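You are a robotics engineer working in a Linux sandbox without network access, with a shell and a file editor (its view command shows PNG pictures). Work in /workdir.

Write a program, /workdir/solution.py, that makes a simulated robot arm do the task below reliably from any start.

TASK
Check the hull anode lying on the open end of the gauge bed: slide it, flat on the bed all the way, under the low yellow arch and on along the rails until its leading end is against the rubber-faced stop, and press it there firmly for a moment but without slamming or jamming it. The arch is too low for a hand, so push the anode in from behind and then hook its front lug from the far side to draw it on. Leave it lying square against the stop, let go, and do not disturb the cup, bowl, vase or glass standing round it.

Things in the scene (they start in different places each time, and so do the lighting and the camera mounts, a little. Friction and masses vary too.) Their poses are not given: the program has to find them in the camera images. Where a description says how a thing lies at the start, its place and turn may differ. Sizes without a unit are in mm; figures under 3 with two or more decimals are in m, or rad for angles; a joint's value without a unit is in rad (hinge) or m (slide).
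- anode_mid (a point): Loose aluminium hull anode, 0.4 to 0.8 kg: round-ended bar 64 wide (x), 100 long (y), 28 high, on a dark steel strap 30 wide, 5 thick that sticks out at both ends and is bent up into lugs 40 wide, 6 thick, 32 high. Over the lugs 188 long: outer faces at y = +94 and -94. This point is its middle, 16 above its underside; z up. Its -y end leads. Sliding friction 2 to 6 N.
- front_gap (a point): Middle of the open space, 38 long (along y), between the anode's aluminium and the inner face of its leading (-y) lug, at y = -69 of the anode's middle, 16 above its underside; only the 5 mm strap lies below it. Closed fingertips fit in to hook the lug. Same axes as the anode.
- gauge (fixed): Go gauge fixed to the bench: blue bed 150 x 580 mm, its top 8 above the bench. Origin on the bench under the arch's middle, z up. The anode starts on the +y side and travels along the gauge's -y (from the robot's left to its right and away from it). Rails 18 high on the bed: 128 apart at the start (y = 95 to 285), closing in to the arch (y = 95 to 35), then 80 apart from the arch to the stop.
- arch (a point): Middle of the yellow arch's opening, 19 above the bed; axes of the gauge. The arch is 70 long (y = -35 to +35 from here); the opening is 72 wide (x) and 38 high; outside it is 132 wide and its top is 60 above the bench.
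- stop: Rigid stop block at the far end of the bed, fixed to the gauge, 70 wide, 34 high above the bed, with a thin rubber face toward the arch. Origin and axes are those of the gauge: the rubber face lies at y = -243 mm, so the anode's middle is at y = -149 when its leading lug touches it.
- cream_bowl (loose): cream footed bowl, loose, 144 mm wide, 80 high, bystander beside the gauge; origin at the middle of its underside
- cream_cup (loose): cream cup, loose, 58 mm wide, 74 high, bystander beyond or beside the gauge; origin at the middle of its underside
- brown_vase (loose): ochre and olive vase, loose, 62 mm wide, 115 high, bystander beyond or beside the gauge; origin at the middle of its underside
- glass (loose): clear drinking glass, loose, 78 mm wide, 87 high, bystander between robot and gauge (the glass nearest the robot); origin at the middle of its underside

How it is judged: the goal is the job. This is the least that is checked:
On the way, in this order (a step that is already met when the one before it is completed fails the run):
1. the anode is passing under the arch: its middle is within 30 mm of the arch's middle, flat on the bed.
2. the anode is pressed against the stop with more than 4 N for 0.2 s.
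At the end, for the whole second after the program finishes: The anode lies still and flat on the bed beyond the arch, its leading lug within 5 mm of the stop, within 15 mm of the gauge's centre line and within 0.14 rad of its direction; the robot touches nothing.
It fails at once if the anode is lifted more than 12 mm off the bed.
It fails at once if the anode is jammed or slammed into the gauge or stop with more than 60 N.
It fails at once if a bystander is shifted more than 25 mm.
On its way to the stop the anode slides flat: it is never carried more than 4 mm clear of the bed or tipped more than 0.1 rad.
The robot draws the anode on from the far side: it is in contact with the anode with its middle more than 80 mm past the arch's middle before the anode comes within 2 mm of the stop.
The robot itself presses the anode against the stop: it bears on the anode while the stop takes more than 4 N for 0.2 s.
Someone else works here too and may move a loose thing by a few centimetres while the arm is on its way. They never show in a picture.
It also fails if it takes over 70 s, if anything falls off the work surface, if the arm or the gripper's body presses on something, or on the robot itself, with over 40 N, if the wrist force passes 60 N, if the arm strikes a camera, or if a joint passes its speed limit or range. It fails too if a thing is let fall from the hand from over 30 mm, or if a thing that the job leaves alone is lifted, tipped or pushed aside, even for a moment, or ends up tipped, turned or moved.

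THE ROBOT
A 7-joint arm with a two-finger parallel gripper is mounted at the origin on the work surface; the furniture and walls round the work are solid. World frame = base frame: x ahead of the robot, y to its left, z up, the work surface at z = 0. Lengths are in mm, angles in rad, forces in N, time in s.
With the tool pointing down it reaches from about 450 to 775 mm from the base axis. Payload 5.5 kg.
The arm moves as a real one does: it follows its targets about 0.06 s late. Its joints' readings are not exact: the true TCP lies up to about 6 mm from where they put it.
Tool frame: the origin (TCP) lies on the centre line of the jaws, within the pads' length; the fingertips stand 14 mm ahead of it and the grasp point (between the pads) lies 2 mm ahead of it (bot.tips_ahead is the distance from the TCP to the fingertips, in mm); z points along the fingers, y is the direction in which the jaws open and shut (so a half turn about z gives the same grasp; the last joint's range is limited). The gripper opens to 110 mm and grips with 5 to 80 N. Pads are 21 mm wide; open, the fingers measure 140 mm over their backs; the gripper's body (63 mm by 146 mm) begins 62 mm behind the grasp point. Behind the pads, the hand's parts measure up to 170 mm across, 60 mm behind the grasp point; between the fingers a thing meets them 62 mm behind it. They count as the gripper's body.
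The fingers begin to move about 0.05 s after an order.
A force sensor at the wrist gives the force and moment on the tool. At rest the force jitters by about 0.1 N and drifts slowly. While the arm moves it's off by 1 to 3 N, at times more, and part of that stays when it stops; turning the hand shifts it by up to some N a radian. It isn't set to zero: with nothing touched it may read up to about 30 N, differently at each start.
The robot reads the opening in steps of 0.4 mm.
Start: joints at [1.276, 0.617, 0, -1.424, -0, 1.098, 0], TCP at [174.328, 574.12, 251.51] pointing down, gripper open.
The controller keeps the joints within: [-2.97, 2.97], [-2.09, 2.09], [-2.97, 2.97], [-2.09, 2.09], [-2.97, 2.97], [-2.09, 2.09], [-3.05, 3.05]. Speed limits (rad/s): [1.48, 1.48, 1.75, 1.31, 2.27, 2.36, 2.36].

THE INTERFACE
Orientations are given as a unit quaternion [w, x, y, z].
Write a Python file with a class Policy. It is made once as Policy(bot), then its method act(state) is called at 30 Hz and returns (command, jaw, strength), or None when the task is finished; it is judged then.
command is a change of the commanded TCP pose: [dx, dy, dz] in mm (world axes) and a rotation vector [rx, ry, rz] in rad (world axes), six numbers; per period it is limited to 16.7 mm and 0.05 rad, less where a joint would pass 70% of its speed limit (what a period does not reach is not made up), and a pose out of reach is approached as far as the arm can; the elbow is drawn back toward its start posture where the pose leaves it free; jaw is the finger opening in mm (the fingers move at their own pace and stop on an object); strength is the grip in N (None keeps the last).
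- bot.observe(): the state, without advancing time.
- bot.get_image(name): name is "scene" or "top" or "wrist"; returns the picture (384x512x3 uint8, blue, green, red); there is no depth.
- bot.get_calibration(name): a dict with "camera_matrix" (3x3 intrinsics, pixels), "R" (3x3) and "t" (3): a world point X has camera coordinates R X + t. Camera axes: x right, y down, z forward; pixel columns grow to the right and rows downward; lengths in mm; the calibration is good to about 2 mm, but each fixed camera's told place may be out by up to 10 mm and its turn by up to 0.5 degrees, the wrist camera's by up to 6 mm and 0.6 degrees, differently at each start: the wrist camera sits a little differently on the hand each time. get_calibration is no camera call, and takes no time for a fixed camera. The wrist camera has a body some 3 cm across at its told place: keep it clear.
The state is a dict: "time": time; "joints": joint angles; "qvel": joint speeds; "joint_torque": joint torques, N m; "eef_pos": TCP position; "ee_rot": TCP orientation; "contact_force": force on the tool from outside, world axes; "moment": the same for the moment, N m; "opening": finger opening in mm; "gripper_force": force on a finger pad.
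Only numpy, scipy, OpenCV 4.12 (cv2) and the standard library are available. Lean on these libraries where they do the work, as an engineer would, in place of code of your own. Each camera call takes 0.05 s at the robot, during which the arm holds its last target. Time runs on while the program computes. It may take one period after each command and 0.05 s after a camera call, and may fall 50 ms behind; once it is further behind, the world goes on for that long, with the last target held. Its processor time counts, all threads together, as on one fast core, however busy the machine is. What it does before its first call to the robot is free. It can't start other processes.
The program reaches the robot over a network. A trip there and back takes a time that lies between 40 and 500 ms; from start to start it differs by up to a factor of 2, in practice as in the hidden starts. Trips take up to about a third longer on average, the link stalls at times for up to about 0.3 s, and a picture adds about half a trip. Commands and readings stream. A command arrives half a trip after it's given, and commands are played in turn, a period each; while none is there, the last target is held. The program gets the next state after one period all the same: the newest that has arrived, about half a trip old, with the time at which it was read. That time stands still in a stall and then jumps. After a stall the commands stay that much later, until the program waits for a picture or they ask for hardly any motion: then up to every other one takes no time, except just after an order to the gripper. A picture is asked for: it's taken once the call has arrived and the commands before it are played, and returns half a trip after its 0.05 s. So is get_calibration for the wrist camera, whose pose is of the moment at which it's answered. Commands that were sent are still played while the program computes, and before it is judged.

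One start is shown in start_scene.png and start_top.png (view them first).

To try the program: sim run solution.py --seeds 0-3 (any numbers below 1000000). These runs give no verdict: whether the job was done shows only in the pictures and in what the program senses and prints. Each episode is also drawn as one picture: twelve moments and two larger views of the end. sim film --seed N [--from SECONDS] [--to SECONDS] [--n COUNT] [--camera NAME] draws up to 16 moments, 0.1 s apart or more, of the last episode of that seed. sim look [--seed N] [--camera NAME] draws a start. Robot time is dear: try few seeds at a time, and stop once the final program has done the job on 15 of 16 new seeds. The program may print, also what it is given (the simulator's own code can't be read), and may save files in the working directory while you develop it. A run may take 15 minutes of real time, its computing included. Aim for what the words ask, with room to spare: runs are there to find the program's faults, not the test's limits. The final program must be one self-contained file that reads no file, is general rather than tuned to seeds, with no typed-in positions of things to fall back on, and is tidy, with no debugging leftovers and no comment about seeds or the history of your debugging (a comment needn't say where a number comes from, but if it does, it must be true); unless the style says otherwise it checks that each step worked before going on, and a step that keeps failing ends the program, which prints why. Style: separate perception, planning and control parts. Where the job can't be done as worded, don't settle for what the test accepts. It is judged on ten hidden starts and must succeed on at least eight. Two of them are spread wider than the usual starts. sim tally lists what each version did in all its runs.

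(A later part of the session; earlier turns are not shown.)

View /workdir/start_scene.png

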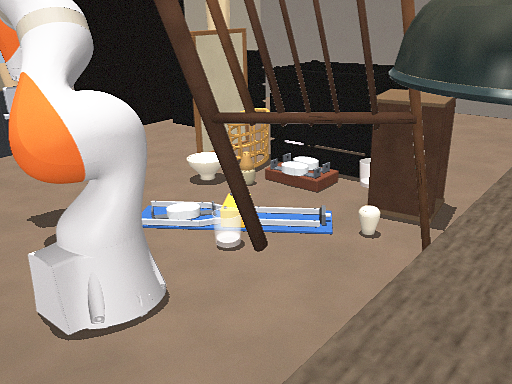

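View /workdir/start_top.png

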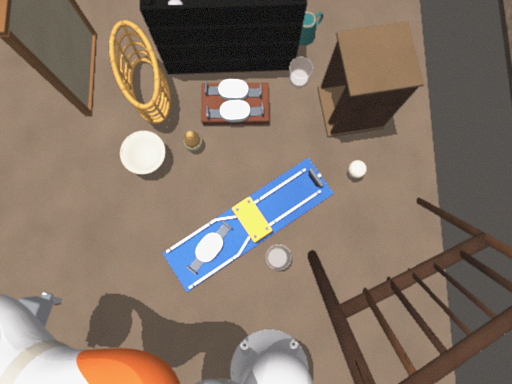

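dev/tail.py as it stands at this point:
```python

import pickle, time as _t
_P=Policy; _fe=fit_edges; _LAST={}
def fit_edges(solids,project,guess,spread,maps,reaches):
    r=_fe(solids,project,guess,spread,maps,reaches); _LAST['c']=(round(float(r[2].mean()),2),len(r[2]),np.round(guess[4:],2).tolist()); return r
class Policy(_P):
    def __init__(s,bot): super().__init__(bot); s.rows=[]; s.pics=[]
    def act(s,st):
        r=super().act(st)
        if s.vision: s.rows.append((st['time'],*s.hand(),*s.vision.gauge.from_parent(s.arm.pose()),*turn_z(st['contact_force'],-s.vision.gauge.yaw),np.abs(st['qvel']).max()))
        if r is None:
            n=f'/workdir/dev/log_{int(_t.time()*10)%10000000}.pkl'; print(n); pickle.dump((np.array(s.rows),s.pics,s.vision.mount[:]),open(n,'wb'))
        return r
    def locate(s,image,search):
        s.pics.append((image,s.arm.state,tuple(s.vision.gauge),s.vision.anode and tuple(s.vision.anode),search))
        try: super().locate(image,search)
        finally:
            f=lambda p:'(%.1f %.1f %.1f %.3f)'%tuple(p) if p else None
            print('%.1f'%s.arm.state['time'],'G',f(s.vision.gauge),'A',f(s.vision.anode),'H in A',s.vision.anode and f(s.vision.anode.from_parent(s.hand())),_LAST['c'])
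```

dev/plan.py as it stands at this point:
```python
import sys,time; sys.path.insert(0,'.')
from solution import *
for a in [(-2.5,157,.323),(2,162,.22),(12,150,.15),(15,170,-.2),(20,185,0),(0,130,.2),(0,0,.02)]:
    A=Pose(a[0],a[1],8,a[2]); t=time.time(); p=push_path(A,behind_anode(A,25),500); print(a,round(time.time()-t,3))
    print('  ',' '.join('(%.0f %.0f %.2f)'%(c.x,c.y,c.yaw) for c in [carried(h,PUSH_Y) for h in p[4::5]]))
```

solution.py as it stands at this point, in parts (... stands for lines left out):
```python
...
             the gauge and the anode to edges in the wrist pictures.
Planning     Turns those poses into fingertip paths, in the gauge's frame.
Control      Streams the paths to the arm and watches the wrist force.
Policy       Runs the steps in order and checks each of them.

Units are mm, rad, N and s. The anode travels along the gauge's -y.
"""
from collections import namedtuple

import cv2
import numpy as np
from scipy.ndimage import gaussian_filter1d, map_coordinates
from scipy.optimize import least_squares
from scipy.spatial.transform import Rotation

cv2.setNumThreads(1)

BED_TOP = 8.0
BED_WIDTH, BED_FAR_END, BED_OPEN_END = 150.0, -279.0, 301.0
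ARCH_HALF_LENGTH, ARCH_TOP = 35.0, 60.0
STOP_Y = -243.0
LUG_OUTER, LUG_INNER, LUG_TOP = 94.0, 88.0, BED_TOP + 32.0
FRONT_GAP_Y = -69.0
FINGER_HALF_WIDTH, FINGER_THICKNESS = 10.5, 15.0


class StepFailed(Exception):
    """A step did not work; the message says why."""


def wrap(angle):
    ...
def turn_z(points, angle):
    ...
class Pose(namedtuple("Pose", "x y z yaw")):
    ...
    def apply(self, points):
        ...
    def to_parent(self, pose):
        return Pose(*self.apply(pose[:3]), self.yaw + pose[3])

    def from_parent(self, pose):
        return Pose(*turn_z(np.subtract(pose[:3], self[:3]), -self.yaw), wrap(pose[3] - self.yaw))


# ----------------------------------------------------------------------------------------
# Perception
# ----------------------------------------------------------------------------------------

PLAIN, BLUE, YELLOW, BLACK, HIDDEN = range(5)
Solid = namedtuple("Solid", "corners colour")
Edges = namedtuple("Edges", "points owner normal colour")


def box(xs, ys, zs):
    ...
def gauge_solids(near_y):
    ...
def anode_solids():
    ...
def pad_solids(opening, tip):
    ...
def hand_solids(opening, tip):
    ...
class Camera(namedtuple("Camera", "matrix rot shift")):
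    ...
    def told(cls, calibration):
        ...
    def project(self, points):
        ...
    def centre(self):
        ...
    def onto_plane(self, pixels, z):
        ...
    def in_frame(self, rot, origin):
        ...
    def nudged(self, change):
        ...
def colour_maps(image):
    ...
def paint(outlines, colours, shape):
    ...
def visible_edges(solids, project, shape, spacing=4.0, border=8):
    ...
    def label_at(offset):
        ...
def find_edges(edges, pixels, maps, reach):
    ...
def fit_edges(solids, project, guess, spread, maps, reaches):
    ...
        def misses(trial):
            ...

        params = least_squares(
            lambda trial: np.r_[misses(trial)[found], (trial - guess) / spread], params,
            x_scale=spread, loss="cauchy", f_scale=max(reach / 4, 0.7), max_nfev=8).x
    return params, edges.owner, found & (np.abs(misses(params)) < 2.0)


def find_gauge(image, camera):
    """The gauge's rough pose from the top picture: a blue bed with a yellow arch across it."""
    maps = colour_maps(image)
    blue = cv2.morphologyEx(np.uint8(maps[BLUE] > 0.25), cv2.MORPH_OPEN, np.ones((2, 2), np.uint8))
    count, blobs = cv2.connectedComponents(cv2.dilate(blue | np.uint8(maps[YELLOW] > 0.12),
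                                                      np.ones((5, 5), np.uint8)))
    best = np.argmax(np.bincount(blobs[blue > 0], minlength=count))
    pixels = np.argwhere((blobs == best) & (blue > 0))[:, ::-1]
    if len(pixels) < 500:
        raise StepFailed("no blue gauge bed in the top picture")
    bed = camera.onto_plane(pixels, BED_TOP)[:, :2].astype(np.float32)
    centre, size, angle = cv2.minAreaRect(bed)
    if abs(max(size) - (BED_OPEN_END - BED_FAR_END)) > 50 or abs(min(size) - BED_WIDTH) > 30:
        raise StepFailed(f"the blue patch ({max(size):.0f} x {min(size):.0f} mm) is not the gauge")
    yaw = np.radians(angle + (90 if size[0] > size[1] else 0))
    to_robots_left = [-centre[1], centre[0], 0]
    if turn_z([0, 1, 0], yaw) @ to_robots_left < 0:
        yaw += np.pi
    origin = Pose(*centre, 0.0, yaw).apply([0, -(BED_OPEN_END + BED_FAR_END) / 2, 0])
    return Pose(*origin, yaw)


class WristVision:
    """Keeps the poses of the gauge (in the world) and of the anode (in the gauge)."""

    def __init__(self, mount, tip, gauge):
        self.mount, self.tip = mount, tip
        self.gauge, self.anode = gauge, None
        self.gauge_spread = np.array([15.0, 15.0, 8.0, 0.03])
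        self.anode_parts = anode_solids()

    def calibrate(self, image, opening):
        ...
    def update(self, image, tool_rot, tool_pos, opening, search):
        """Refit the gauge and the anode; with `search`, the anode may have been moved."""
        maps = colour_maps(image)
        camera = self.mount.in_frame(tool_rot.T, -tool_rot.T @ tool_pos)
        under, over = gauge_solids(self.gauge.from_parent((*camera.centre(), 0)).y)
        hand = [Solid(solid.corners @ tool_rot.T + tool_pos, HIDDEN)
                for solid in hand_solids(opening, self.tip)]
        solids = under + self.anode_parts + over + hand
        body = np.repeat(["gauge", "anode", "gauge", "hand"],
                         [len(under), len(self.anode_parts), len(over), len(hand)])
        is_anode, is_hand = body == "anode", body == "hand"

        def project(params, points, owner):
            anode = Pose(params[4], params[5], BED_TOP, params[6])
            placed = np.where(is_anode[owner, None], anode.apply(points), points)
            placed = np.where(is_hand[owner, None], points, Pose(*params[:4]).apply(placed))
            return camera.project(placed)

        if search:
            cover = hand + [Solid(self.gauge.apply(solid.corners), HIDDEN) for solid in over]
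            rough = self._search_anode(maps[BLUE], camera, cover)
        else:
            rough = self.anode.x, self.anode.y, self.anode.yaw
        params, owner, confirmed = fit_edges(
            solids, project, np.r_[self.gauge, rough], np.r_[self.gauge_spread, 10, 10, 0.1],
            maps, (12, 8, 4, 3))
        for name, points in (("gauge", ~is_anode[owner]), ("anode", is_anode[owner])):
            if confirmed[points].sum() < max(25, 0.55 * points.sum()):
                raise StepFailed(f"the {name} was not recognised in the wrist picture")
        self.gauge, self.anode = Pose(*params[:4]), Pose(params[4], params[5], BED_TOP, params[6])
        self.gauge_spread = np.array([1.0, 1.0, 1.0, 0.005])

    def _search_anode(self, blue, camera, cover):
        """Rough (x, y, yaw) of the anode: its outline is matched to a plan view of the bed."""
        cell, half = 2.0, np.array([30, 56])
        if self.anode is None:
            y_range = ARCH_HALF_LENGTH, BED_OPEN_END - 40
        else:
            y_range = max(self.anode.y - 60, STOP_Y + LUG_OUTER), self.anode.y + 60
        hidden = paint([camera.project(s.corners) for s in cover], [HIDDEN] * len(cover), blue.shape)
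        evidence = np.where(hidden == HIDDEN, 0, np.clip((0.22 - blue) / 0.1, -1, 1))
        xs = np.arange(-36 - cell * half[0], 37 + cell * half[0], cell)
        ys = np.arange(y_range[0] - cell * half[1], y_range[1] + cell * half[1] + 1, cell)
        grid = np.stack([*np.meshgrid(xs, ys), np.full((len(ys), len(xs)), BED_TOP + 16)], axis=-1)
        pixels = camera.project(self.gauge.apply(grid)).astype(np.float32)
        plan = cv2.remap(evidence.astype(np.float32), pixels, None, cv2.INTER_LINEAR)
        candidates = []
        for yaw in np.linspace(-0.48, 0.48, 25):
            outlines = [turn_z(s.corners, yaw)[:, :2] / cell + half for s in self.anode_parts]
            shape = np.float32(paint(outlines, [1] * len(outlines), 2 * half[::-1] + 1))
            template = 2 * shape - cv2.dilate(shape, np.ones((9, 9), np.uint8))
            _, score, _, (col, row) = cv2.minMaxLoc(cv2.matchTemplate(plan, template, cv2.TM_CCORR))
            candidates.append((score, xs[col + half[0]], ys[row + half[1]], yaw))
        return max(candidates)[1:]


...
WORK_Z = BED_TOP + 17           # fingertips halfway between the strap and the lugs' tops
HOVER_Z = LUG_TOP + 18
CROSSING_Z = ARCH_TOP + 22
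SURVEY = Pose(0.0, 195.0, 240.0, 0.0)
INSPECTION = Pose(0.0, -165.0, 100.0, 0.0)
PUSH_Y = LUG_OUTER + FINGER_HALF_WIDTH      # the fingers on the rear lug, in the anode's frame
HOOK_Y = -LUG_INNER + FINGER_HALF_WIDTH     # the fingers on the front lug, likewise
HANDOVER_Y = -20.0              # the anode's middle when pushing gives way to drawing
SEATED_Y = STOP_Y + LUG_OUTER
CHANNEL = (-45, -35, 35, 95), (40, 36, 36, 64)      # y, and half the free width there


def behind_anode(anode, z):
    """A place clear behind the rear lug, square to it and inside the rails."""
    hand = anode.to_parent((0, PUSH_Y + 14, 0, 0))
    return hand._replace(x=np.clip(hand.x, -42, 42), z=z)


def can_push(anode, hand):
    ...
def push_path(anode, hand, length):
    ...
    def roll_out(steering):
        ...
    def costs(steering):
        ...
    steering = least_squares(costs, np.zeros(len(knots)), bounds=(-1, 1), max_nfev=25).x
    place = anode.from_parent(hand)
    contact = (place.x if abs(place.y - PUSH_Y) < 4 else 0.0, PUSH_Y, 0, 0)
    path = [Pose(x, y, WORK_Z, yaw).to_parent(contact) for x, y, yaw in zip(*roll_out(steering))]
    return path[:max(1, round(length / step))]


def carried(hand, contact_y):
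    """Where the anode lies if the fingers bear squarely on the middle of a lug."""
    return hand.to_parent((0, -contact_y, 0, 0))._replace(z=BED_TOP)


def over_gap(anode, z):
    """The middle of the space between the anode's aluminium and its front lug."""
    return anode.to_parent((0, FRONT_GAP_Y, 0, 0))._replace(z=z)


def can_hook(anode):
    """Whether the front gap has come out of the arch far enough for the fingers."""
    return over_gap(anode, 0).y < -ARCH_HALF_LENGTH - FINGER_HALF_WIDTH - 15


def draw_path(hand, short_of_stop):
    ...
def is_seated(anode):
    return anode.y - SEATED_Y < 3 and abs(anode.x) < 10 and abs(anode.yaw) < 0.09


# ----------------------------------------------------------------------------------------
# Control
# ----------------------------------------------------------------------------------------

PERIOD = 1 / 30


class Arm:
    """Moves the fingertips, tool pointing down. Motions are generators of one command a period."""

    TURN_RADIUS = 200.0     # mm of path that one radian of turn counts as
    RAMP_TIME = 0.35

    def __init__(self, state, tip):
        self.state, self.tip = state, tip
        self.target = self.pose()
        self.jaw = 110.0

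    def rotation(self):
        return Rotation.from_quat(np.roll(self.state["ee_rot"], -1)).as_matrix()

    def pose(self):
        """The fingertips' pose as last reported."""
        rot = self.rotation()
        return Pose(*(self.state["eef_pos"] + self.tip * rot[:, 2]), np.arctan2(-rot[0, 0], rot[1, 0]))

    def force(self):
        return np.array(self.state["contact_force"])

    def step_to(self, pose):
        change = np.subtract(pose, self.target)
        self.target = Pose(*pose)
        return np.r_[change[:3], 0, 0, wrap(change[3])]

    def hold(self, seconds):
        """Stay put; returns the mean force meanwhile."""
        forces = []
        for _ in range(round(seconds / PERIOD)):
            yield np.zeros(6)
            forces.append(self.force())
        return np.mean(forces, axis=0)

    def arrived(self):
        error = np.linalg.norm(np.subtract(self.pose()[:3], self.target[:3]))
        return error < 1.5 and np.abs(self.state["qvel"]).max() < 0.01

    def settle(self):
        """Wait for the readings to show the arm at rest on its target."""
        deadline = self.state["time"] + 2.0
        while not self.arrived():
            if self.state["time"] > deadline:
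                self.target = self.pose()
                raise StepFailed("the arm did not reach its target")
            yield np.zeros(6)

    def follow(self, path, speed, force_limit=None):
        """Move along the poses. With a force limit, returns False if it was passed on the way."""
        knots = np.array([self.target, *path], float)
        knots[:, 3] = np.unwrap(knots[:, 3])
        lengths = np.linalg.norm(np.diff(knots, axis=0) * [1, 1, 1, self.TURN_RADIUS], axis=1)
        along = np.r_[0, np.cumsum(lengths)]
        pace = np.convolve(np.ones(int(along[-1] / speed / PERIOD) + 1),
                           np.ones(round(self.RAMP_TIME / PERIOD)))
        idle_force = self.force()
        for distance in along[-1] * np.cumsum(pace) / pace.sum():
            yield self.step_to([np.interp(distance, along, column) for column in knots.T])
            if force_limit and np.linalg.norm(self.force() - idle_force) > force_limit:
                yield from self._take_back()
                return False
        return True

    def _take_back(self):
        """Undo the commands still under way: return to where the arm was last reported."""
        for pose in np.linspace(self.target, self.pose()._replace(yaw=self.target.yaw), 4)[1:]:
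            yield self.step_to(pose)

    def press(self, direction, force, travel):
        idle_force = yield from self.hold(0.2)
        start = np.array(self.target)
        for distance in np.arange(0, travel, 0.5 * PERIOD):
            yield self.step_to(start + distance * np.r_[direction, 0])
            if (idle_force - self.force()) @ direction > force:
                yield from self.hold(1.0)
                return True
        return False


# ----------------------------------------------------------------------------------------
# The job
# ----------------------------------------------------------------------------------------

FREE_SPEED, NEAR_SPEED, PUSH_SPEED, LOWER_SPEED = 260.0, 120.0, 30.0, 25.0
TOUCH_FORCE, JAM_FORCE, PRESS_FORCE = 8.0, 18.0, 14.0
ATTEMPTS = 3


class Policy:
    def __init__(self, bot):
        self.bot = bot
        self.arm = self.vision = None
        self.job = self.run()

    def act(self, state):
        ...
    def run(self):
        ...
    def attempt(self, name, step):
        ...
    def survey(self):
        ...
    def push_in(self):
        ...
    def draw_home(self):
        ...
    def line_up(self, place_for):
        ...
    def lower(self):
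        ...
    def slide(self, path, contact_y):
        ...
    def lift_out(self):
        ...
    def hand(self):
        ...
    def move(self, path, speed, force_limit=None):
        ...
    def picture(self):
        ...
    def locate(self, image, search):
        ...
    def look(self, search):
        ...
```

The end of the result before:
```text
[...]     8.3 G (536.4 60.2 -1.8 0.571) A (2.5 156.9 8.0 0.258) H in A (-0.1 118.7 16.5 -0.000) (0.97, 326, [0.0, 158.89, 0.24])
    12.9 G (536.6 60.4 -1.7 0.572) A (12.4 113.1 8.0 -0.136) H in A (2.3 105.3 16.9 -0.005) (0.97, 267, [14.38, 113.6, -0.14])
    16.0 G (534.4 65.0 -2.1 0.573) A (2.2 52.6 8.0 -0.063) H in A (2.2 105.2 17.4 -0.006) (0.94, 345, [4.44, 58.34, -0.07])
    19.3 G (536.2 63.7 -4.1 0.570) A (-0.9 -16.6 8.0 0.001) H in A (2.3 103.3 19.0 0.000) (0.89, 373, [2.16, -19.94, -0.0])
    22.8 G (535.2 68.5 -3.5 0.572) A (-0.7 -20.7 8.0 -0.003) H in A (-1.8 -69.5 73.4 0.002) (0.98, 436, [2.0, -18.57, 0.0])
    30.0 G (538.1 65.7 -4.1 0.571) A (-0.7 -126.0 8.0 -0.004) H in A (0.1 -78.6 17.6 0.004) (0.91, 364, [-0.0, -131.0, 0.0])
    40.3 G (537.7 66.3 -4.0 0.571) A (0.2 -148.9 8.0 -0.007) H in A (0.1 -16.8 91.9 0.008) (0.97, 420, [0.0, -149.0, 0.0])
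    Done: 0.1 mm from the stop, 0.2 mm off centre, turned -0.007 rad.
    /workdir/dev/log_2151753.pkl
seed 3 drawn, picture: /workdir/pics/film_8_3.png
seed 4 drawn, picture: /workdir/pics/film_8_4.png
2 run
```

```bash
cd /workdir; python3 -c "
import pickle,numpy as np,cv2
np.set_printoptions(precision=2,suppress=True,linewidth=200)
for f in (2151728,2151753):
  R,P,_=pickle.load(open(f'dev/log_{f}.pkl','rb'))
  i=np.argmin(R[:,2]); print(R[i-45:i+60:3][:,[0,2,6,9,10,11]])
"
```

View /workdir/pics/film_8_4.png

```text
[[  34.04 -225.75 -225.29   -0.16    4.04    4.21]
 [  34.14 -225.8  -225.29   -0.17    4.63    4.5 ]
 [  34.23 -225.85 -225.29   -0.31    5.2     5.04]
 [  34.34 -225.9  -225.33   -0.41    5.88    5.35]
 [  34.43 -225.95 -225.32   -0.68    6.36    5.75]
 [  34.54 -226.   -225.35   -0.66    6.99    6.16]
 [  34.63 -226.05 -225.35   -0.91    7.46    6.46]
 [  34.74 -226.1  -225.37   -0.99    8.14    6.9 ]
 [  34.84 -226.15 -225.37   -1.11    8.66    7.41]
 [  34.94 -226.2  -225.36   -1.2     9.34    7.78]
 [  35.04 -226.25 -225.39   -1.42   10.02    8.02]
 [  35.13 -226.3  -225.4    -1.59   10.44    8.4 ]
 [  35.24 -226.35 -225.4    -1.7    11.14    8.78]
 [  35.34 -226.4  -225.41   -1.8    11.84    9.34]
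 [  35.44 -226.45 -225.43   -2.07   12.5     9.69]
 [  35.54 -226.5  -225.43   -2.21   13.05   10.15]
 [  35.64 -226.5  -225.44   -2.26   13.65   10.52]
 [  35.73 -226.5  -225.45   -2.24   13.86   10.8 ]
 [  35.84 -226.5  -225.46   -2.47   13.86   10.86]
 [  35.94 -226.5  -225.45   -2.39   13.78   11.01]
 [  36.04 -226.5  -225.44   -2.35   13.85   10.85]
 [  36.14 -226.5  -225.45   -2.34   13.71   10.65]
 [  36.23 -226.5  -225.45   -2.3    13.75   10.74]
 [  36.34 -226.5  -225.45   -2.28   13.89   10.7 ]
 [  36.43 -226.5  -225.45   -2.27   13.9    10.64]
 [  36.53 -226.5  -225.43   -2.18   13.77   10.59]
 [  36.64 -225.99 -225.44   -2.21   13.86   10.79]
 [  36.74 -224.7  -225.36   -1.04   10.94    8.64]
 [  36.83 -222.9  -225.2     0.83    1.25    2.35]
 [  36.94 -221.36 -224.14    0.98   -2.73    0.35]
 [  37.03 -220.59 -222.5     0.94   -2.38    0.22]
 [  37.13 -220.5  -221.15    1.33   -2.39    0.37]
 [  37.24 -220.5  -220.53    1.35   -2.02   -0.28]
 [  37.34 -220.5  -220.44    1.38   -2.33    0.1 ]
 [  37.44 -220.5  -220.44    0.75   -2.95   -0.24]]
[[  35.27 -225.85 -225.33   -3.89   10.96    2.25]
 [  35.38 -225.9  -225.32   -4.     11.42    2.72]
 [  35.48 -225.95 -225.34   -4.07   12.02    3.11]
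 [  35.58 -226.   -225.36   -4.1    12.79    3.37]
 [  35.67 -226.05 -225.38   -4.34   13.25    3.93]
 [  35.77 -226.1  -225.37   -4.31   13.8     4.18]
 [  35.88 -226.15 -225.39   -4.57   14.28    4.53]
 [  35.98 -226.2  -225.39   -4.73   14.88    4.98]
 [  36.08 -226.25 -225.4    -4.73   15.44    5.47]
 [  36.17 -226.3  -225.41   -4.87   16.01    5.84]
 [  36.27 -226.35 -225.43   -4.93   16.52    6.17]
 [  36.38 -226.4  -225.43   -5.     17.24    6.8 ]
 [  36.48 -226.45 -225.45   -5.17   17.8     7.01]
 [  36.58 -226.5  -225.44   -5.27   18.3     7.34]
 [  36.67 -226.55 -225.45   -5.52   18.77    7.81]
 [  36.77 -226.6  -225.47   -5.49   19.38    8.04]
 [  36.88 -226.6  -225.48   -5.71   19.99    8.34]
 [  36.98 -226.6  -225.47   -5.65   20.08    8.82]
 [  37.08 -226.6  -225.48   -5.59   20.06    8.6 ]
 [  37.17 -226.6  -225.48   -5.71   20.13    8.52]
 [  37.27 -226.6  -225.47   -5.64   20.22    8.61]
 [  37.27 -226.6  -225.47   -5.64   20.22    8.61]
 [  37.48 -226.6  -225.48   -5.4    20.21    8.39]
 [  37.58 -226.6  -225.48   -5.37   20.11    8.46]
 [  37.67 -226.6  -225.46   -5.43   20.23    8.41]
 [  37.77 -226.6  -225.46   -5.35   20.09    8.46]
 [  37.88 -226.09 -225.46   -5.36   20.24    8.28]
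 [  37.98 -224.8  -225.38   -4.24   17.04    6.1 ]
 [  38.08 -223.   -225.18   -2.35    5.72   -1.16]
 [  38.17 -221.46 -224.09   -2.83    4.08   -2.16]
 [  38.27 -220.69 -222.34   -2.62    4.36   -1.78]
 [  38.38 -220.6  -221.1    -2.5     3.99   -1.82]
 [  38.48 -220.6  -220.61   -2.62    4.04   -2.45]
 [  38.58 -220.6  -220.56   -2.38    3.98   -2.98]
 [  38.67 -220.6  -220.55   -3.4     4.37   -3.04]]
```

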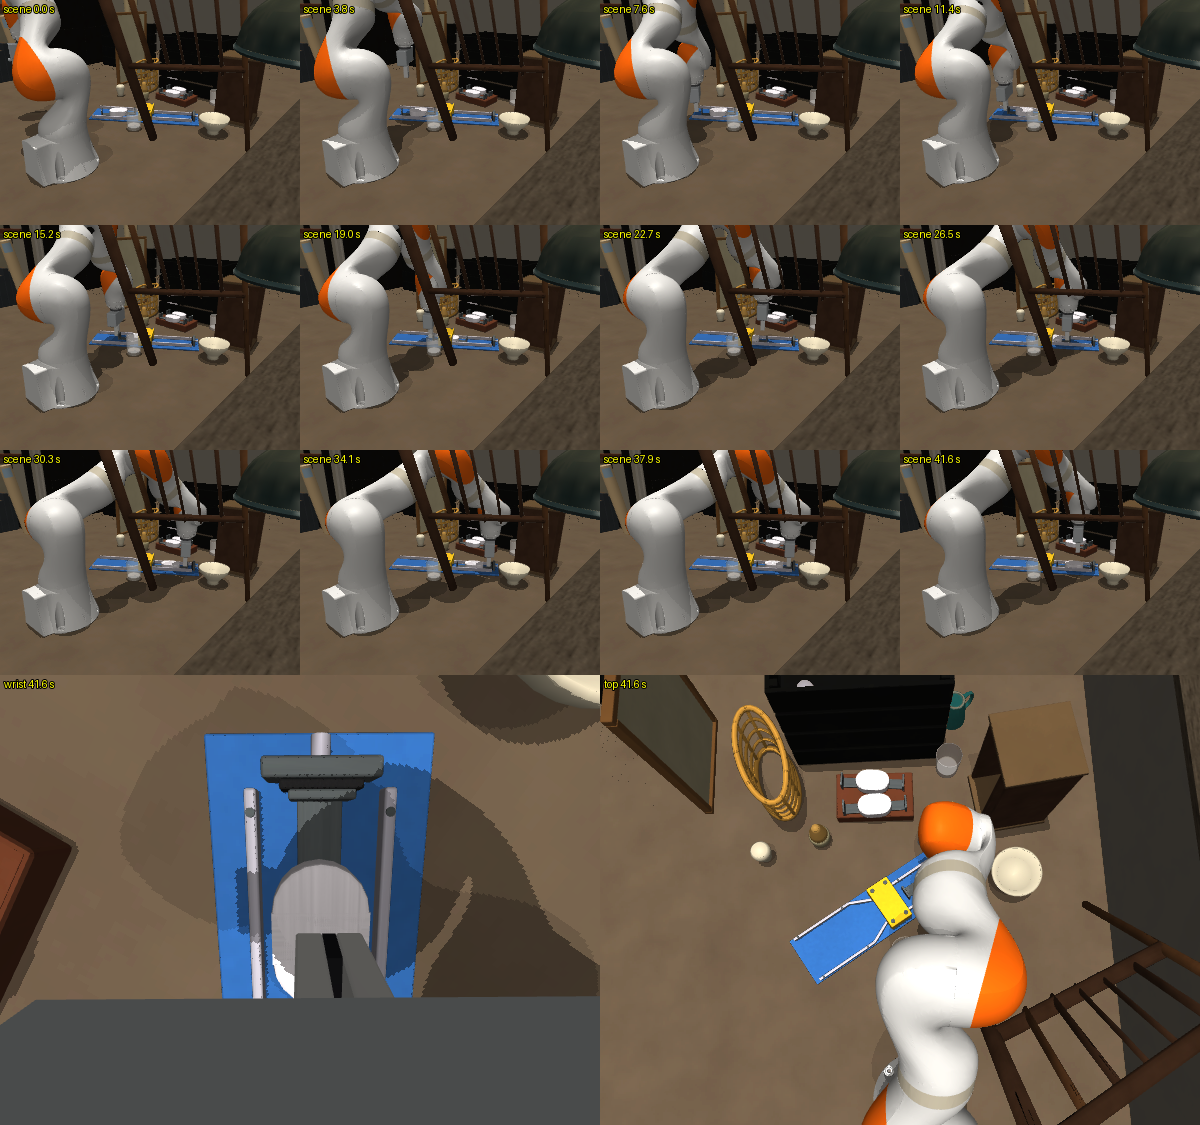

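```bash
cd /workdir; python3 - <<'E'
s=open('solution.py').read()
def rep(a,b):
    global s
    assert s.count(a)==1,a
    s=s.replace(a,b)
def between(a,b,new):
    global s
    i=s.index(a); j=s.index(b,i) if b else len(s); s=s[:i]+new+s[j:]
between('def find_gauge','class WristVision','''def find_gauge(image, camera):
    """The gauge's rough pose from the top picture: a blue bed with a yellow arch across it."""
    maps = colour_maps(image)
    blue = cv2.morphologyEx(np.uint8((maps[BLUE] > 0.25) & (image[..., 0] > 50)),
                            cv2.MORPH_OPEN, np.ones((2, 2), np.uint8))
    yellow = np.uint8(maps[YELLOW] > 0.12)
    count, blobs = cv2.connectedComponents(cv2.dilate(blue | yellow, np.ones((5, 5), np.uint8)))
    largest = np.argmax(np.bincount(blobs[blue > 0], minlength=count))
    bed = np.argwhere((blobs == largest) & (blue > 0))[:, ::-1]
    if len(bed) < 500:
        raise StepFailed("there is no blue bed in the top picture")
    centre, size, angle = cv2.minAreaRect(np.float32(camera.onto_plane(bed, BED_TOP)[:, :2]))
    if not (400 < max(size) < 630 and abs(min(size) - BED_WIDTH) < 30):
        raise StepFailed(f"the blue patch, {max(size):.0f} x {min(size):.0f} mm, is not the bed")
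    arch = np.argwhere((paint([bed], [BLUE], blue.shape) == BLUE) & (yellow > 0))[:, ::-1]
    if len(arch) < 150:
        raise StepFailed("there is no yellow arch on the bed")
    yaw = np.radians(angle + (90 if size[0] > size[1] else 0))
    to_robots_left = [-centre[1], centre[0], 0]
    if turn_z([0, 1, 0], yaw) @ to_robots_left < 0:
        yaw += np.pi
    bed_frame = Pose(*centre, 0.0, yaw)
    arch_y = bed_frame.from_parent((*camera.onto_plane(arch, ARCH_TOP).mean(axis=0), 0)).y
    return bed_frame.to_parent((0, arch_y, 0, 0))


''')
rep('''        params, owner, confirmed = fit_edges(
            solids, project, np.r_[self.gauge, rough], np.r_[self.gauge_spread, 10, 10, 0.1],
            maps, (12, 8, 4, 3))
''','''        if self.anode is None:      # the gauge is known only from the top picture
            gauge_spread, reaches = (15, 15, 8, 0.03), (22, 16, 12, 8, 4, 3)
        else:
            gauge_spread, reaches = (1, 1, 1, 0.005), (12, 8, 4, 3)
        params, owner, confirmed = fit_edges(solids, project, np.r_[self.gauge, rough],
                                             np.r_[gauge_spread, 10, 10, 0.1], maps, reaches)
''')
rep("        self.gauge_spread = np.array([15.0, 15.0, 8.0, 0.03])\n","")
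rep("        self.gauge_spread = np.array([1.0, 1.0, 1.0, 0.005])\n","")
rep("max(25, 0.55 * points.sum())","max(20, 0.55 * points.sum())")
rep("max(self.anode.y - 60, STOP_Y + LUG_OUTER)","max(self.anode.y - 60, SEATED_Y)")
rep("SEATED_Y = STOP_Y + LUG_OUTER\n","")
rep("FRONT_GAP_Y = -69.0\n","FRONT_GAP_Y = -69.0\nSEATED_Y = STOP_Y + LUG_OUTER       # the anode's middle when it touches the stop\n")
between('    def arrived(self)','# ----------------------------------------------------------------------------------------\n# The job','''    def settle(self):
        """Wait for the readings to show the arm at rest on its target."""
        deadline = self.state["time"] + 2.0
        while (np.linalg.norm(np.subtract(self.pose()[:3], self.target[:3])) > 1.5
               or np.abs(self.state["qvel"]).max() > 0.01):
            if self.state["time"] > deadline:
                self.target = self.pose()
                raise StepFailed("the arm did not reach its target")
            yield np.zeros(6)

    def follow(self, path, speed):
        """Move through the poses, with a smooth start and stop."""
        knots = np.array([self.target, *path], float)
        knots[:, 3] = np.unwrap(knots[:, 3])
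        lengths = np.linalg.norm(np.diff(knots, axis=0) * [1, 1, 1, self.TURN_RADIUS], axis=1)
        along = np.r_[0, np.cumsum(lengths)]
        pace = np.convolve(np.ones(int(along[-1] / speed / PERIOD) + 1),
                           np.ones(round(self.RAMP_TIME / PERIOD)))
        for distance in along[-1] * np.cumsum(pace) / pace.sum():
            yield self.step_to([np.interp(distance, along, column) for column in knots.T])

    def follow_guarded(self, path, speed, force_limit):
        """Follow the path to its end, or return False if the force changes by over the limit."""
        idle_force = self.force()
        for command in chain(self.follow(path, speed), self.settle()):
            yield command
            if np.linalg.norm(self.force() - idle_force) > force_limit:
                # Commands are still under way: go back to where the force was felt.
                felt_at = self.pose()._replace(yaw=self.target.yaw)
                for pose in np.linspace(self.target, felt_at, 4)[1:]:
                    yield self.step_to(pose)
                return False
        return True

    def press(self, direction, force, travel, seconds):
        """Creep along the direction until the force has risen by `force`, and hold it.

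        The creep is slow enough that a late reading adds only a few newtons.
        Returns the force held, which is small if nothing was met within `travel`.
        """
        idle_force = yield from self.hold(0.2)
        start = np.array(self.target)
        for distance in np.arange(0, travel, self.CREEP_SPEED * PERIOD):
            yield self.step_to(start + distance * np.r_[direction, 0])
            if (idle_force - self.force()) @ direction > force:
                break
        held_force = yield from self.hold(seconds)
        return (idle_force - held_force) @ direction


''')
rep("    RAMP_TIME = 0.35\n","    RAMP_TIME = 0.35\n    CREEP_SPEED = 0.8\n")
rep("from collections import namedtuple\n","from collections import namedtuple\nfrom itertools import chain\n")
between('FREE_SPEED, NEAR',None,'''FREE_SPEED, NEAR_SPEED, CONTACT_SPEED = 260.0, 120.0, 30.0
TOUCH_FORCE, JAM_FORCE, PRESS_FORCE = 8.0, 16.0, 14.0
PUSH_STRETCHES = 45, 55, 100, 100   # the anode is looked at again after each
GRIP = 30.0
ATTEMPTS = 3


class Policy:
    def __init__(self, bot):
        self.bot = bot
        self.arm = self.vision = None
        self.job = self.run()

    def act(self, state):
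        if self.arm is None:
            self.arm = Arm(state, self.bot.tips_ahead)
        self.arm.state = state
        command = next(self.job, None)
        return None if command is None else (command, self.arm.jaw, GRIP)

    def run(self):
        try:
            yield from self.attempt("finding the gauge", self.overview)
            yield from self.attempt("finding the anode", self.survey)
            yield from self.attempt("pushing the anode under the arch", self.push_in)
            yield from self.attempt("drawing the anode to the stop", self.draw_home)
        except StepFailed as failure:
            print(f"Giving up: {failure}")
        else:
            anode = self.vision.anode
            print(f"Done: the anode is {anode.y - SEATED_Y:.1f} mm from the stop, "
                  f"{anode.x:.1f} mm off centre and turned {anode.yaw:.3f} rad.")

    def attempt(self, name, step):
        """Run a step, withdrawing the hand and trying again if it fails."""
        for _ in range(ATTEMPTS):
            try:
                return (yield from step())
            except StepFailed as failure:
                print(f"Trouble {name}: {failure}.")
                if self.vision is not None:
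                    yield from self.lift_out()
        raise StepFailed(f"{name} failed {ATTEMPTS} times.")

    # The steps

    def overview(self):
        """Find the gauge roughly, from the top camera."""
        yield from self.arm.settle()
        mount = Camera.told(self.bot.get_calibration("wrist")).in_frame(
            self.arm.rotation(), self.arm.state["eef_pos"])
        gauge = find_gauge(self.bot.get_image("top"), Camera.told(self.bot.get_calibration("top")))
        self.vision = WristVision(mount, self.arm.tip, gauge)

    def survey(self):
        """From above the bed's open end, calibrate the wrist camera and find the anode."""
        yield from self.move([SURVEY], FREE_SPEED)
        image = yield from self.picture()
        self.vision.calibrate(image, self.arm.state["opening"])
        self.locate(image, search=True)
        self.arm.jaw = 0.0

    def push_in(self):
        """Get behind the anode and push it, a stretch at a time, until it can be hooked."""
        if can_hook(self.vision.anode):
            return
        yield from self.line_up(behind_anode)
        yield from self.lower()
        yield from self.look(search=True)
        for stretch in PUSH_STRETCHES:
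            if not can_push(self.vision.anode, self.hand()):
                raise StepFailed("the fingers are not behind the rear lug")
            yield from self.slide(push_path(self.vision.anode, self.hand(), stretch), PUSH_Y)
            if can_hook(self.vision.anode):
                return (yield from self.lift_out())
        raise StepFailed("the anode did not get through the arch")

    def draw_home(self):
        """Hook the front lug, draw the anode to the stop, press it there, let go and check."""
        yield from self.push_in()
        yield from self.line_up(over_gap)
        if not can_hook(self.vision.anode):
            raise StepFailed("the front gap is too near the arch")
        yield from self.lower()
        if self.vision.anode.y > SEATED_Y + 25:
            yield from self.slide(draw_path(self.hand(), short_of_stop=18), HOOK_Y)
        yield from self.press_on_stop()
        yield from self.lift_out()
        yield from self.move([INSPECTION], NEAR_SPEED)
        yield from self.look(search=True)
        if not is_seated(self.vision.anode):
            raise StepFailed("the anode is not lying square against the stop")

    # Their parts

    def line_up(self, place_for):
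        """Hover at place_for(anode) until a fresh picture shows that the anode is still there."""
        for _ in range(ATTEMPTS):
            yield from self.move([place_for(self.vision.anode)], NEAR_SPEED)
            yield from self.look(search=True)
            place = place_for(self.vision.anode)
            if np.linalg.norm(np.subtract(place[:2], self.hand()[:2])) < 8:
                return (yield from self.move([place], NEAR_SPEED))
        raise StepFailed("the anode keeps moving")

    def lower(self):
        """Bring the closed fingertips down beside a lug; they should meet nothing."""
        if self.arm.state["opening"] > 3:
            raise StepFailed("the fingers have not closed")
        if not (yield from self.feel([self.hand()._replace(z=WORK_Z)], TOUCH_FORCE)):
            raise StepFailed("the fingertips met something on the way down")

    def slide(self, path, contact_y):
        """Slide the anode with the fingers on a lug, then see that it came along."""
        free = yield from self.feel(path, JAM_FORCE)
        self.vision.anode = carried(self.hand(), contact_y)
        if not free:
            raise StepFailed("the anode jammed")
        yield from self.look(search=False)

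    def press_on_stop(self):
        """Draw the hooked anode nearly to the stop, then creep on until it bears firmly."""
        if not (yield from self.feel(draw_path(self.hand(), short_of_stop=4), JAM_FORCE)):
            raise StepFailed("the anode met something short of the stop")
        forward = turn_z([0, -1, 0], self.vision.gauge.yaw)
        force = yield from self.arm.press(forward, PRESS_FORCE, travel=9, seconds=1.0)
        self.vision.anode = carried(self.hand(), HOOK_Y)
        if force < 0.8 * PRESS_FORCE:
            raise StepFailed("the stop was not felt")
        print(f"Pressed against the stop with {force:.0f} N.")

    def lift_out(self):
        """Ease off the lug, so as not to lift the anode, and rise above the arch."""
        if self.hand().z < LUG_TOP:
            yield from self.move([self.hand().to_parent((0, 6, 0, 0))], CONTACT_SPEED)
        if self.hand().z < CROSSING_Z:
            yield from self.move([self.hand()._replace(z=CROSSING_Z)], NEAR_SPEED)

    # Moving and looking, in the gauge's frame

    def hand(self):
        return self.vision.gauge.from_parent(self.arm.target)

    def move(self, path, speed):
        return self.arm.follow(map(self.vision.gauge.to_parent, path), speed)

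    def feel(self, path, force_limit):
        return self.arm.follow_guarded(map(self.vision.gauge.to_parent, path),
                                       CONTACT_SPEED, force_limit)

    def picture(self):
        """A wrist picture taken at rest, with the arm's readings up to date."""
        yield from self.arm.hold(0.2)
        image = self.bot.get_image("wrist")
        self.arm.state = self.bot.observe()
        yield from self.arm.settle()
        return image

    def locate(self, image, search):
        state = self.arm.state
        self.vision.update(image, self.arm.rotation(), state["eef_pos"], state["opening"], search)

    def look(self, search):
        self.locate((yield from self.picture()), search)
''')
rep("def behind_anode(anode, z):","def behind_anode(anode):")
rep('"""A place clear behind the rear lug, square to it and inside the rails."""','"""Above a place clear behind the rear lug, square to it and inside the rails."""')
rep("-42, 42), z=z)","-42, 42), z=HOVER_Z)")
rep("def over_gap(anode, z):","def over_gap(anode):")
rep('"""The middle of the space','"""Above the middle of the space')
rep("FRONT_GAP_Y, 0, 0))._replace(z=z)","FRONT_GAP_Y, 0, 0))._replace(z=CROSSING_Z)")
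rep("over_gap(anode, 0).y","over_gap(anode).y")
open('solution.py','w').write(s)
E
cat > dev/stress.py <<'E'
import sys,pickle,glob; sys.path.insert(0,'.')
from solution import *
def rot(q): return Rotation.from_quat([q[1],q[2],q[3],q[0]]).as_matrix()
rng=np.random.default_rng(0)
for f in sorted(glob.glob('dev/log_*.pkl'))[-int(sys.argv[1]):]:
    R,P,m=pickle.load(open(f,'rb')); im,st,g,*_=P[0]
    def run(g):
        V=WristVision(Camera(*m),14,Pose(*g)); V.update(im,rot(st['ee_rot']),st['eef_pos'],st['opening'],True); return np.r_[V.gauge,V.anode]
    ref=run(g); out=[]
    for a in np.arange(12)*np.pi/6:
        try: out.append(np.abs(run(ref[:4]+[25*np.cos(a),25*np.sin(a),rng.uniform(-8,8),rng.uniform(-.025,.025)])-ref).max().round(1).item())
        except StepFailed: out.append('F')
    print(f,out)
E
python3 dev/stress.py 4
for s in $(seq 10 41); do sim look --seed $s --camera top; done >/dev/null; python3 - <<'E'
import sys,pickle,glob,re; sys.path.insert(0,'.')
from solution import *
L,_=pickle.load(open('dev/sv_143937.pkl','rb')); c=Camera.told(L[0][2])
for i in list(range(1,7))+list(range(9,41)):
    try:
        g=find_gauge(cv2.imread(f'pics/look_{i}.png'),c); r=np.linalg.norm(g.apply([[0,y,0] for y in range(-226,281,2)])[:,:2],axis=1)
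        print(i,np.round(g,2),'r min %.0f start %.0f end %.0f'%(r.min(),r[-1],r[0]))
    except Exception as e: print(i,repr(e))
E
```

```text
dev/log_2150732.pkl [0.0, 0.0, 0.0, 0.0, 0.0, 0.0, 0.0, 0.0, 0.0, 0.0, 0.0, 0.0]
dev/log_2150747.pkl [0.1, 0.1, 0.0, 0.0, 0.0, 0.0, 0.1, 0.0, 0.1, 0.1, 0.0, 0.0]
dev/log_2151728.pkl [0.0, 0.0, 0.0, 0.0, 0.0, 0.0, 0.0, 0.0, 0.0, 0.0, 0.0, 0.0]
dev/log_2151753.pkl [0.0, 0.0, 0.0, 0.0, 0.0, 0.0, 0.0, 0.0, 0.0, 0.0, 0.0, 0.0]
1 [463.31 277.96   0.     0.83] r min 517 start 532 end 643
2 [554.29  92.85   0.     0.58] r min 513 start 516 end 686
3 [541.72  58.05   0.     0.72] r min 447 start 447 end 700
4 [489.34  72.47   0.     0.58] r min 449 start 455 end 624
5 [420.38 146.49   0.     0.63] r min 426 start 452 end 555
6 [456.26 111.42   0.     0.62] r min 435 start 448 end 593
9 [551.   127.22   0.     0.6 ] r min 526 start 531 end 681
10 [433.5   25.87   0.     0.53] r min 388 start 397 end 573
11 [492.37  96.13   0.     0.55] r min 469 start 480 end 619
12 [517.1   41.67   0.     0.63] r min 442 start 442 end 665
13 [452.52 100.24   0.     0.79] r min 390 start 391 end 616
14 [476.77 213.41   0.     0.55] r min 518 start 560 end 595
15 [493.18  89.05   0.     0.56] r min 466 start 476 end 621
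16 [517.87 134.11   0.     0.66] r min 491 start 496 end 658
17 [470.12 224.17   0.     0.65] r min 510 start 538 end 609
18 [439.83 229.37   0.     0.57] r min 494 start 548 end 562
19 [535.07  65.76   0.     0.59] r min 481 start 482 end 672
20 [505.77  73.92   0.     0.53] r min 474 start 482 end 632
21 [479.77  14.69   0.     0.71] r min 373 start 373 end 647
22 [5.4343e+02 8.9560e+01 0.0000e+00 5.3000e-01] r min 513 start 519 end 667
23 [520.84 100.6    0.     0.68] r min 468 start 469 end 667
24 [478.67 221.52   0.     0.57] r min 523 start 564 end 601
25 [464.06 108.05   0.     0.75] r min 414 start 417 end 620
26 [437.02 119.22   0.     0.61] r min 427 start 446 end 570
27 [515.75 175.31   0.     0.82] r min 481 start 481 end 681
28 [422.72  71.4    0.     0.61] r min 387 start 399 end 564
29 [462.24  75.55   0.     0.69] r min 405 start 407 end 614
30 [487.06  85.26   0.     0.67] r min 436 start 438 end 633
31 [423.15 102.42   0.     0.63] r min 402 start 418 end 562
32 [439.93 190.92   0.     0.61] r min 470 start 504 end 570
33 [485.62  94.88   0.     0.76] r min 419 start 419 end 644
34 [547.32 112.64   0.     0.74] r min 482 start 482 end 701
35 [464.79   9.2    0.     0.68] r min 368 start 368 end 629
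36 [470.78  92.66   0.     0.72] r min 415 start 416 end 625
37 [522.2  110.14   0.     0.76] r min 454 start 454 end 680
38 [460.82  90.63   0.     0.64] r min 424 start 432 end 602
39 [5.5808e+02 6.5930e+01 0.0000e+00 5.2000e-01] r min 516 start 520 end 683
40 [474.86  87.99   0.     0.79] r min 397 start 397 end 639
```

```bash
cd /workdir; python3 - <<'E'
t=open('dev/tail.py').read()
t=t.replace("np.abs(st['qvel']).max()))","np.abs(st['qvel']).max(),*st['joints'],np.hypot(*st['eef_pos'][:2])))")
t=t.replace("print(n);","print(n,'maxq',np.abs(np.array(s.rows)[:,13:20]).max(0).round(2),'r',np.array(s.rows)[:,20].min().round(),np.array(s.rows)[:,20].max().round());")
open('dev/tail.py','w').write(t)
E
cat solution.py dev/tail.py > dev/try.py; sim run dev/try.py --seeds 36;  sim run dev/try.py --seeds 22; sim run dev/try.py --seeds 11
```

```text
seed 36: ran (16.61 s, 0.1 s of it while the program computed)
  peaks (forces smoothed over 0.04 s; joint_speed as a share of its limit): {'wrist_N': 1.85, 'joint_speed': 0.34}
  printed:
    3.2 G (504.2 18.6 -2.8 0.691) A (4.9 156.0 8.0 0.211) H in A (-3.2 44.2 234.8 -0.208) (0.99, 346, [12.0, 153.0, 0.2])
    Trouble pushing the anode under the arch: the arm did not reach its target.
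    Trouble pushing the anode under the arch: the arm did not reach its target.
    Trouble pushing the anode under the arch: the arm did not reach its target.
    Giving up: pushing the anode under the arch failed 3 times.
    /workdir/dev/log_2154248.pkl maxq [1.28 0.63 0.5  2.09 0.31 1.1  1.16] r 398.0 600.0
seed 36 drawn, picture: /workdir/pics/film_9_36.png
1 run
seed 22: ran (17.13 s, 0.12 s of it while the program computed)
  peaks (forces smoothed over 0.04 s; joint_speed as a share of its limit): {'wrist_N': 2.43, 'joint_speed': 0.34}
  printed:
    3.2 G (523.4 14.4 -3.2 0.746) A (-0.3 166.4 8.0 0.451) H in A (10.6 27.0 235.2 -0.456) (0.99, 334, [2.0, 167.0, 0.44])
    Trouble pushing the anode under the arch: the arm did not reach its target.
    Trouble pushing the anode under the arch: the arm did not reach its target.
    Trouble pushing the anode under the arch: the arm did not reach its target.
    Giving up: pushing the anode under the arch failed 3 times.
    /workdir/dev/log_2154528.pkl maxq [1.28 0.63 0.5  2.09 0.23 1.1  1.07] r 389.0 600.0
seed 22 drawn, picture: /workdir/pics/film_10_22.png
1 run
seed 11: ran (16.63 s, 0.1 s of it while the program computed)
  peaks (forces smoothed over 0.04 s; joint_speed as a share of its limit): {'wrist_N': 1.33, 'joint_speed': 0.32}
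  printed:
    3.3 G (476.6 26.4 -4.3 0.558) A (-5.7 164.7 8.0 0.240) H in A (5.3 36.1 236.3 -0.239) (0.97, 348, [4.0, 159.0, 0.24])
    Trouble pushing the anode under the arch: the arm did not reach its target.
    Trouble pushing the anode under the arch: the arm did not reach its target.
    Trouble pushing the anode under the arch: the arm did not reach its target.
    Giving up: pushing the anode under the arch failed 3 times.
    /workdir/dev/log_2154808.pkl maxq [1.28 0.63 0.49 2.09 0.3  1.1  1.36] r 400.0 600.0
seed 11 drawn, picture: /workdir/pics/film_11_11.png
1 run
```

```bash
cd /workdir; python3 - <<'E'
s=open('solution.py').read()
def rep(a,b):
    global s
    assert s.count(a)==1,a
    s=s.replace(a,b)
def between(a,b,new):
    global s
    i=s.index(a); j=s.index(b,i) if b else len(s); s=s[:i]+new+s[j:]
between('def behind_anode','def carried','''def behind_lug(anode, gap, z):
    """The hand square to the rear lug and `gap` behind it, shifted along it to clear the rails."""
    centred = anode.to_parent((0, PUSH_Y + gap, 0, 0))
    room = (CHANNEL[1][-1] - 3 - FINGER_THICKNESS * np.cos(anode.yaw)
            - FINGER_HALF_WIDTH * abs(np.sin(anode.yaw)))
    shift = (np.clip(centred.x, -room, room) - centred.x) / np.cos(anode.yaw)
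    return centred.to_parent((shift, 0, 0, 0))._replace(z=z)


def above_rear(anode):
    return behind_lug(anode, 12, HOVER_Z)


def can_push(anode, hand):
    """Whether the fingers are close behind the rear lug and face enough of it."""
    place = anode.from_parent(hand)
    return abs(place.x) < 22 and -6 < place.y - PUSH_Y < 30


def steer(anode):
    """Poses that take the anode to the handover, as clear of the rails and arch as may be.

    Pushed at its rear lug, the anode turns about a point a little ahead of its middle, and
    that point moves along its axis. Sharp turns cost, as the fingers may slip on the lug.
    """
    steps, pivot_ahead, max_curvature, wanted_clearance = 80, 25.0, 0.025, 7.0
    step = (anode.y - HANDOVER_Y) / steps
    knots = (steps - 1) * np.linspace(0, 1, 13) ** 1.5
    start = anode.apply([0, -pivot_ahead, 0])
    half_outline = np.array([[20, -LUG_OUTER], [23, -41], [32, -18], [32, 18], [23, 41],
                             [20, LUG_OUTER], [FINGER_THICKNESS, PUSH_Y + FINGER_HALF_WIDTH]])
    across, along = np.vstack([half_outline, half_outline * [-1, 1]]).T[:, :, None]

    def roll_out(steering):
        yaw = anode.yaw + step * max_curvature * np.cumsum(np.interp(range(steps), knots, steering))
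        return (start[0] + step * np.cumsum(np.sin(yaw)) - pivot_ahead * np.sin(yaw),
                start[1] - step * np.cumsum(np.cos(yaw)) + pivot_ahead * np.cos(yaw), yaw)

    def costs(steering):
        x, y, yaw = roll_out(steering)
        outline_x = x + across * np.cos(yaw) - along * np.sin(yaw)
        outline_y = y + across * np.sin(yaw) + along * np.cos(yaw)
        clearance = np.interp(outline_y, *CHANNEL) - np.abs(outline_x)
        crowding = np.maximum(wanted_clearance - clearance, 0)
        return np.r_[crowding.ravel(), 12 * steering, x[-1], 100 * yaw[-1]]

    steering = least_squares(costs, np.zeros(len(knots)), bounds=(-1, 1), max_nfev=25).x
    return [Pose(x, y, BED_TOP, yaw) for x, y, yaw in zip(*roll_out(steering))]


def push_path(anode, hand):
    """Hand poses that line up on the rear lug and push the anode on by one stretch.

    A stretch is the shorter the more it turns, so that any slip is soon seen.
    """
    poses = steer(anode)
    moves = np.abs(np.diff([anode, *poses], axis=0))
    count = np.sum(np.cumsum(moves[:, 1] + 200 * moves[:, 3]) < 100)
    contact = anode.from_parent(behind_lug(anode, 0, WORK_Z))
    ease_off = hand.to_parent((0, 2, 0, 0))
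    return [ease_off, behind_lug(anode, 3, WORK_Z),
            *(pose.to_parent(contact) for pose in [anode, *poses[:count]])]


def is_pushed_in(anode):
    return anode.y < HANDOVER_Y + 12


''')
rep("def over_gap(","def above_gap("); s=s.replace("over_gap","above_gap")
rep("line_up(behind_anode)","line_up(above_rear)")
rep("PUSH_STRETCHES = 45, 55, 100, 100   # the anode is looked at again after each\n","MAX_STRETCHES = 6\n")
rep("for stretch in PUSH_STRETCHES","for _ in range(MAX_STRETCHES)")
rep("self.hand(), stretch), PUSH_Y)\n            if can_hook(","self.hand()), PUSH_Y)\n            if is_pushed_in(")
rep('''    """Where the anode lies if the fingers bear squarely on the middle of a lug."""
    return hand.to_parent((0, -contact_y, 0, 0))._replace(z=BED_TOP)''','''    """Where the anode lies if the fingers bear squarely on a lug, at `contact` in its frame."""
    return hand.to_parent((-contact[0], -contact[1], 0, 0))._replace(z=BED_TOP)''')
rep("def carried(hand, contact_y)","def carried(hand, contact)")
rep('''    A stretch is the shorter the more it turns, so that any slip is soon seen.
''','''    A stretch is the shorter the more it turns, so that any slip is soon seen.
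    Also returns where on the anode the fingers bear.
''')
rep("poses[:count]])]\n","poses[:count]])], contact\n")
rep("self.slide(push_path(self.vision.anode, self.hand()), PUSH_Y)","self.slide(*push_path(self.vision.anode, self.hand()))")
rep("short_of_stop=18), HOOK_Y)","short_of_stop=18), (0, HOOK_Y))")
rep("carried(self.hand(), HOOK_Y)","carried(self.hand(), (0, HOOK_Y))")
s=s.replace("contact_y","contact")
between('class Arm:','    def rotation','''def tool_rotation(pose):
    """The tool's orientation for a fingertip pose: pointing down where the elbow allows it.

    Nearer the base the hand leans outward about the line of the push, which takes the wrist
    far enough from the shoulder and leaves the fingers' pushing sides upright.
    """
    shoulder, wrist_above_tips, least_distance = np.array([0, 0, 360.0]), 284.0, 430.0
    sideways = turn_z([1, 0, 0], pose.yaw)
    leans = np.linspace(0, 0.4, 21) * np.sign(sideways @ pose[:3])
    wrists = pose[:3] + wrist_above_tips * (np.outer(np.sin(leans), sideways)
                                            + np.outer(np.cos(leans), [0, 0, 1]))
    lean = np.interp(least_distance, np.linalg.norm(wrists - shoulder, axis=1), leans)
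    return Rotation.from_euler("ZX", [pose.yaw + np.pi / 2, np.pi + lean])


class Arm:
    """Moves the fingertips in the world. Motions are generators of one command a period."""

    TURN_RADIUS = 200.0     # mm of path that one radian of turn counts as
    RAMP_TIME = 0.35
    CREEP_SPEED = 0.8

    def __init__(self, state, tip):
        self.state, self.tip = state, tip
        self.jaw = 110.0
        self.adopt_readings()

    def adopt_readings(self):
        """Take the arm's reported pose as the one that was commanded."""
        self.target = self.pose()
        self.sent_position = np.array(self.state["eef_pos"])
        self.sent_rotation = Rotation.from_matrix(self.rotation())

''')
between('    def step_to','    def hold','''    def step_to(self, pose):
        """The command that makes `pose` the fingertips' target."""
        self.target = Pose(*pose)
        rotation = tool_rotation(self.target)
        position = self.target[:3] - rotation.apply([0, 0, self.tip])
        command = np.r_[position - self.sent_position,
                        (rotation * self.sent_rotation.inv()).as_rotvec()]
        self.sent_position, self.sent_rotation = position, rotation
        return command

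''')
rep('''                self.target = self.pose()
                raise''','''                self.adopt_readings()
                raise''')
open('solution.py','w').write(s)
E
cat > dev/plan.py <<'E'
import sys,time; sys.path.insert(0,'.')
from solution import *
for a in [(0,166,.451),(0,166,-.451),(-2.5,157,.323),(2,162,.22),(12,150,.15),(15,170,-.2),(20,185,0),(0,130,.2),(0,0,.02)]:
    A=Pose(a[0],a[1],8,a[2]); t=time.time(); p=steer(A); print(a,round(time.time()-t,3), 'kmax %.3f'%np.max(np.abs(np.diff([q.yaw for q in p]))/((a[1]+20)/80)),np.round(push_path(A,above_rear(A))[1],1))
    print('  ',' '.join('(%.0f %.0f %.2f)'%(c.x,c.y,c.yaw) for c in p[4::6]))
for p in [Pose(174,574,237,2.847),Pose(300,220,25,.7),Pose(300,160,25,1.2),Pose(330,200,58,.2)]:
    R=tool_rotation(p); w=np.array(p[:3])-R.apply([0,0,284]); print(R.as_matrix().round(2).tolist(),np.linalg.norm(w-[0,0,360]))
t=time.time(); [tool_rotation(p) for _ in range(100)]; print((time.time()-t)/100)
E
python3 dev/plan.py
```

```text
(0, 166, 0.451) 0.032 kmax 0.025 [  2.9 104.5  17.    0. ]
   (9 157 0.20) (15 144 -0.01) (18 129 -0.14) (17 115 -0.22) (14 102 -0.24) (10 88 -0.22) (6 75 -0.16) (3 61 -0.09) (1 47 -0.02) (-0 33 0.01) (-0 19 0.00) (-0 5 -0.00) (-0 -8 -0.00)
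(0, 166, -0.451) 0.028 kmax 0.025 [ -2.9 104.5  17.    0. ]
   (-9 157 -0.20) (-15 144 0.01) (-18 129 0.14) (-17 115 0.22) (-14 102 0.24) (-10 88 0.22) (-6 75 0.16) (-3 61 0.09) (-1 47 0.02) (0 33 -0.01) (0 19 -0.00) (0 5 0.00) (0 -8 0.00)
(-2.5, 157, 0.323) 0.017 kmax 0.013 [ -0.  104.5  17.    0. ]
   (3 147 0.19) (8 134 0.04) (11 121 -0.07) (11 108 -0.15) (10 94 -0.19) (7 81 -0.17) (4 69 -0.11) (1 55 -0.04) (-0 42 -0.00) (-0 29 0.01) (-0 16 0.00) (-0 2 -0.00) (-0 -11 -0.00)
(2, 162, 0.22) 0.02 kmax 0.009 [ -0.  104.5  17.    0. ]
   (6 151 0.16) (10 138 0.04) (12 124 -0.08) (13 110 -0.16) (11 97 -0.20) (8 83 -0.19) (4 70 -0.13) (1 57 -0.05) (-0 43 -0.00) (-0 29 0.01) (-0 16 0.00) (-0 2 -0.00) (-0 -11 -0.00)
(12, 150, 0.15) 0.023 kmax 0.018 [ -0.  104.5  17.    0. ]
   (17 140 -0.03) (19 127 -0.17) (18 114 -0.22) (15 101 -0.24) (12 89 -0.24) (8 77 -0.20) (5 64 -0.13) (2 52 -0.06) (0 39 -0.01) (-0 27 0.00) (-0 14 0.00) (-0 1 -0.00) (-0 -12 -0.00)
(15, 170, -0.2) 0.016 kmax 0.002 [ -0.  104.5  17.    0. ]
   (12 158 -0.19) (9 144 -0.16) (6 130 -0.12) (4 116 -0.09) (2 102 -0.06) (1 88 -0.03) (0 74 -0.01) (-0 60 -0.00) (-0 45 0.00) (-0 31 0.00) (0 17 0.00) (0 3 -0.00) (0 -12 0.00)
(20, 185, 0) 0.023 kmax 0.005 [  0.  104.5  17.    0. ]
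   (21 172 -0.05) (21 157 -0.13) (20 141 -0.18) (18 126 -0.21) (15 111 -0.23) (11 96 -0.22) (7 81 -0.17) (3 66 -0.09) (1 51 -0.02) (-0 36 0.01) (-0 20 0.00) (-0 5 -0.00) (-0 -10 -0.00)
(0, 130, 0.2) 0.024 kmax 0.016 [  0.  104.5  17.    0. ]
   (4 121 0.06) (7 110 -0.03) (8 99 -0.11) (7 87 -0.14) (6 76 -0.14) (3 65 -0.09) (1 54 -0.04) (0 43 -0.01) (-0 32 0.00) (-0 20 0.00) (-0 9 -0.00) (-0 -2 -0.00) (-0 -13 -0.00)
(0, 0, 0.02) 0.009 kmax 0.001 [ -0.  104.5  17.    0. ]
   (0 -1 0.02) (0 -3 0.02) (0 -4 0.02) (0 -6 0.01) (0 -7 0.01) (0 -9 0.02) (0 -10 0.02) (0 -12 0.02) (0 -13 0.02) (0 -15 0.02) (0 -16 0.02) (0 -18 0.02) (0 -19 0.02)
[[-0.29, -0.96, -0.0], [-0.96, 0.29, 0.0], [0.0, 0.0, -1.0]] 621.0257643608677
[[-0.64, 0.75, -0.15], [0.76, 0.63, -0.12], [0.0, -0.19, -0.98]] 430.00072141114833
[[-0.93, 0.34, -0.13], [0.36, 0.87, -0.34], [0.0, -0.37, -0.93]] 429.9995404163759
[[-0.2, 0.97, -0.16], [0.98, 0.2, -0.03], [0.0, -0.16, -0.99]] 430.00026794932546
5.7036876678466794e-05
```

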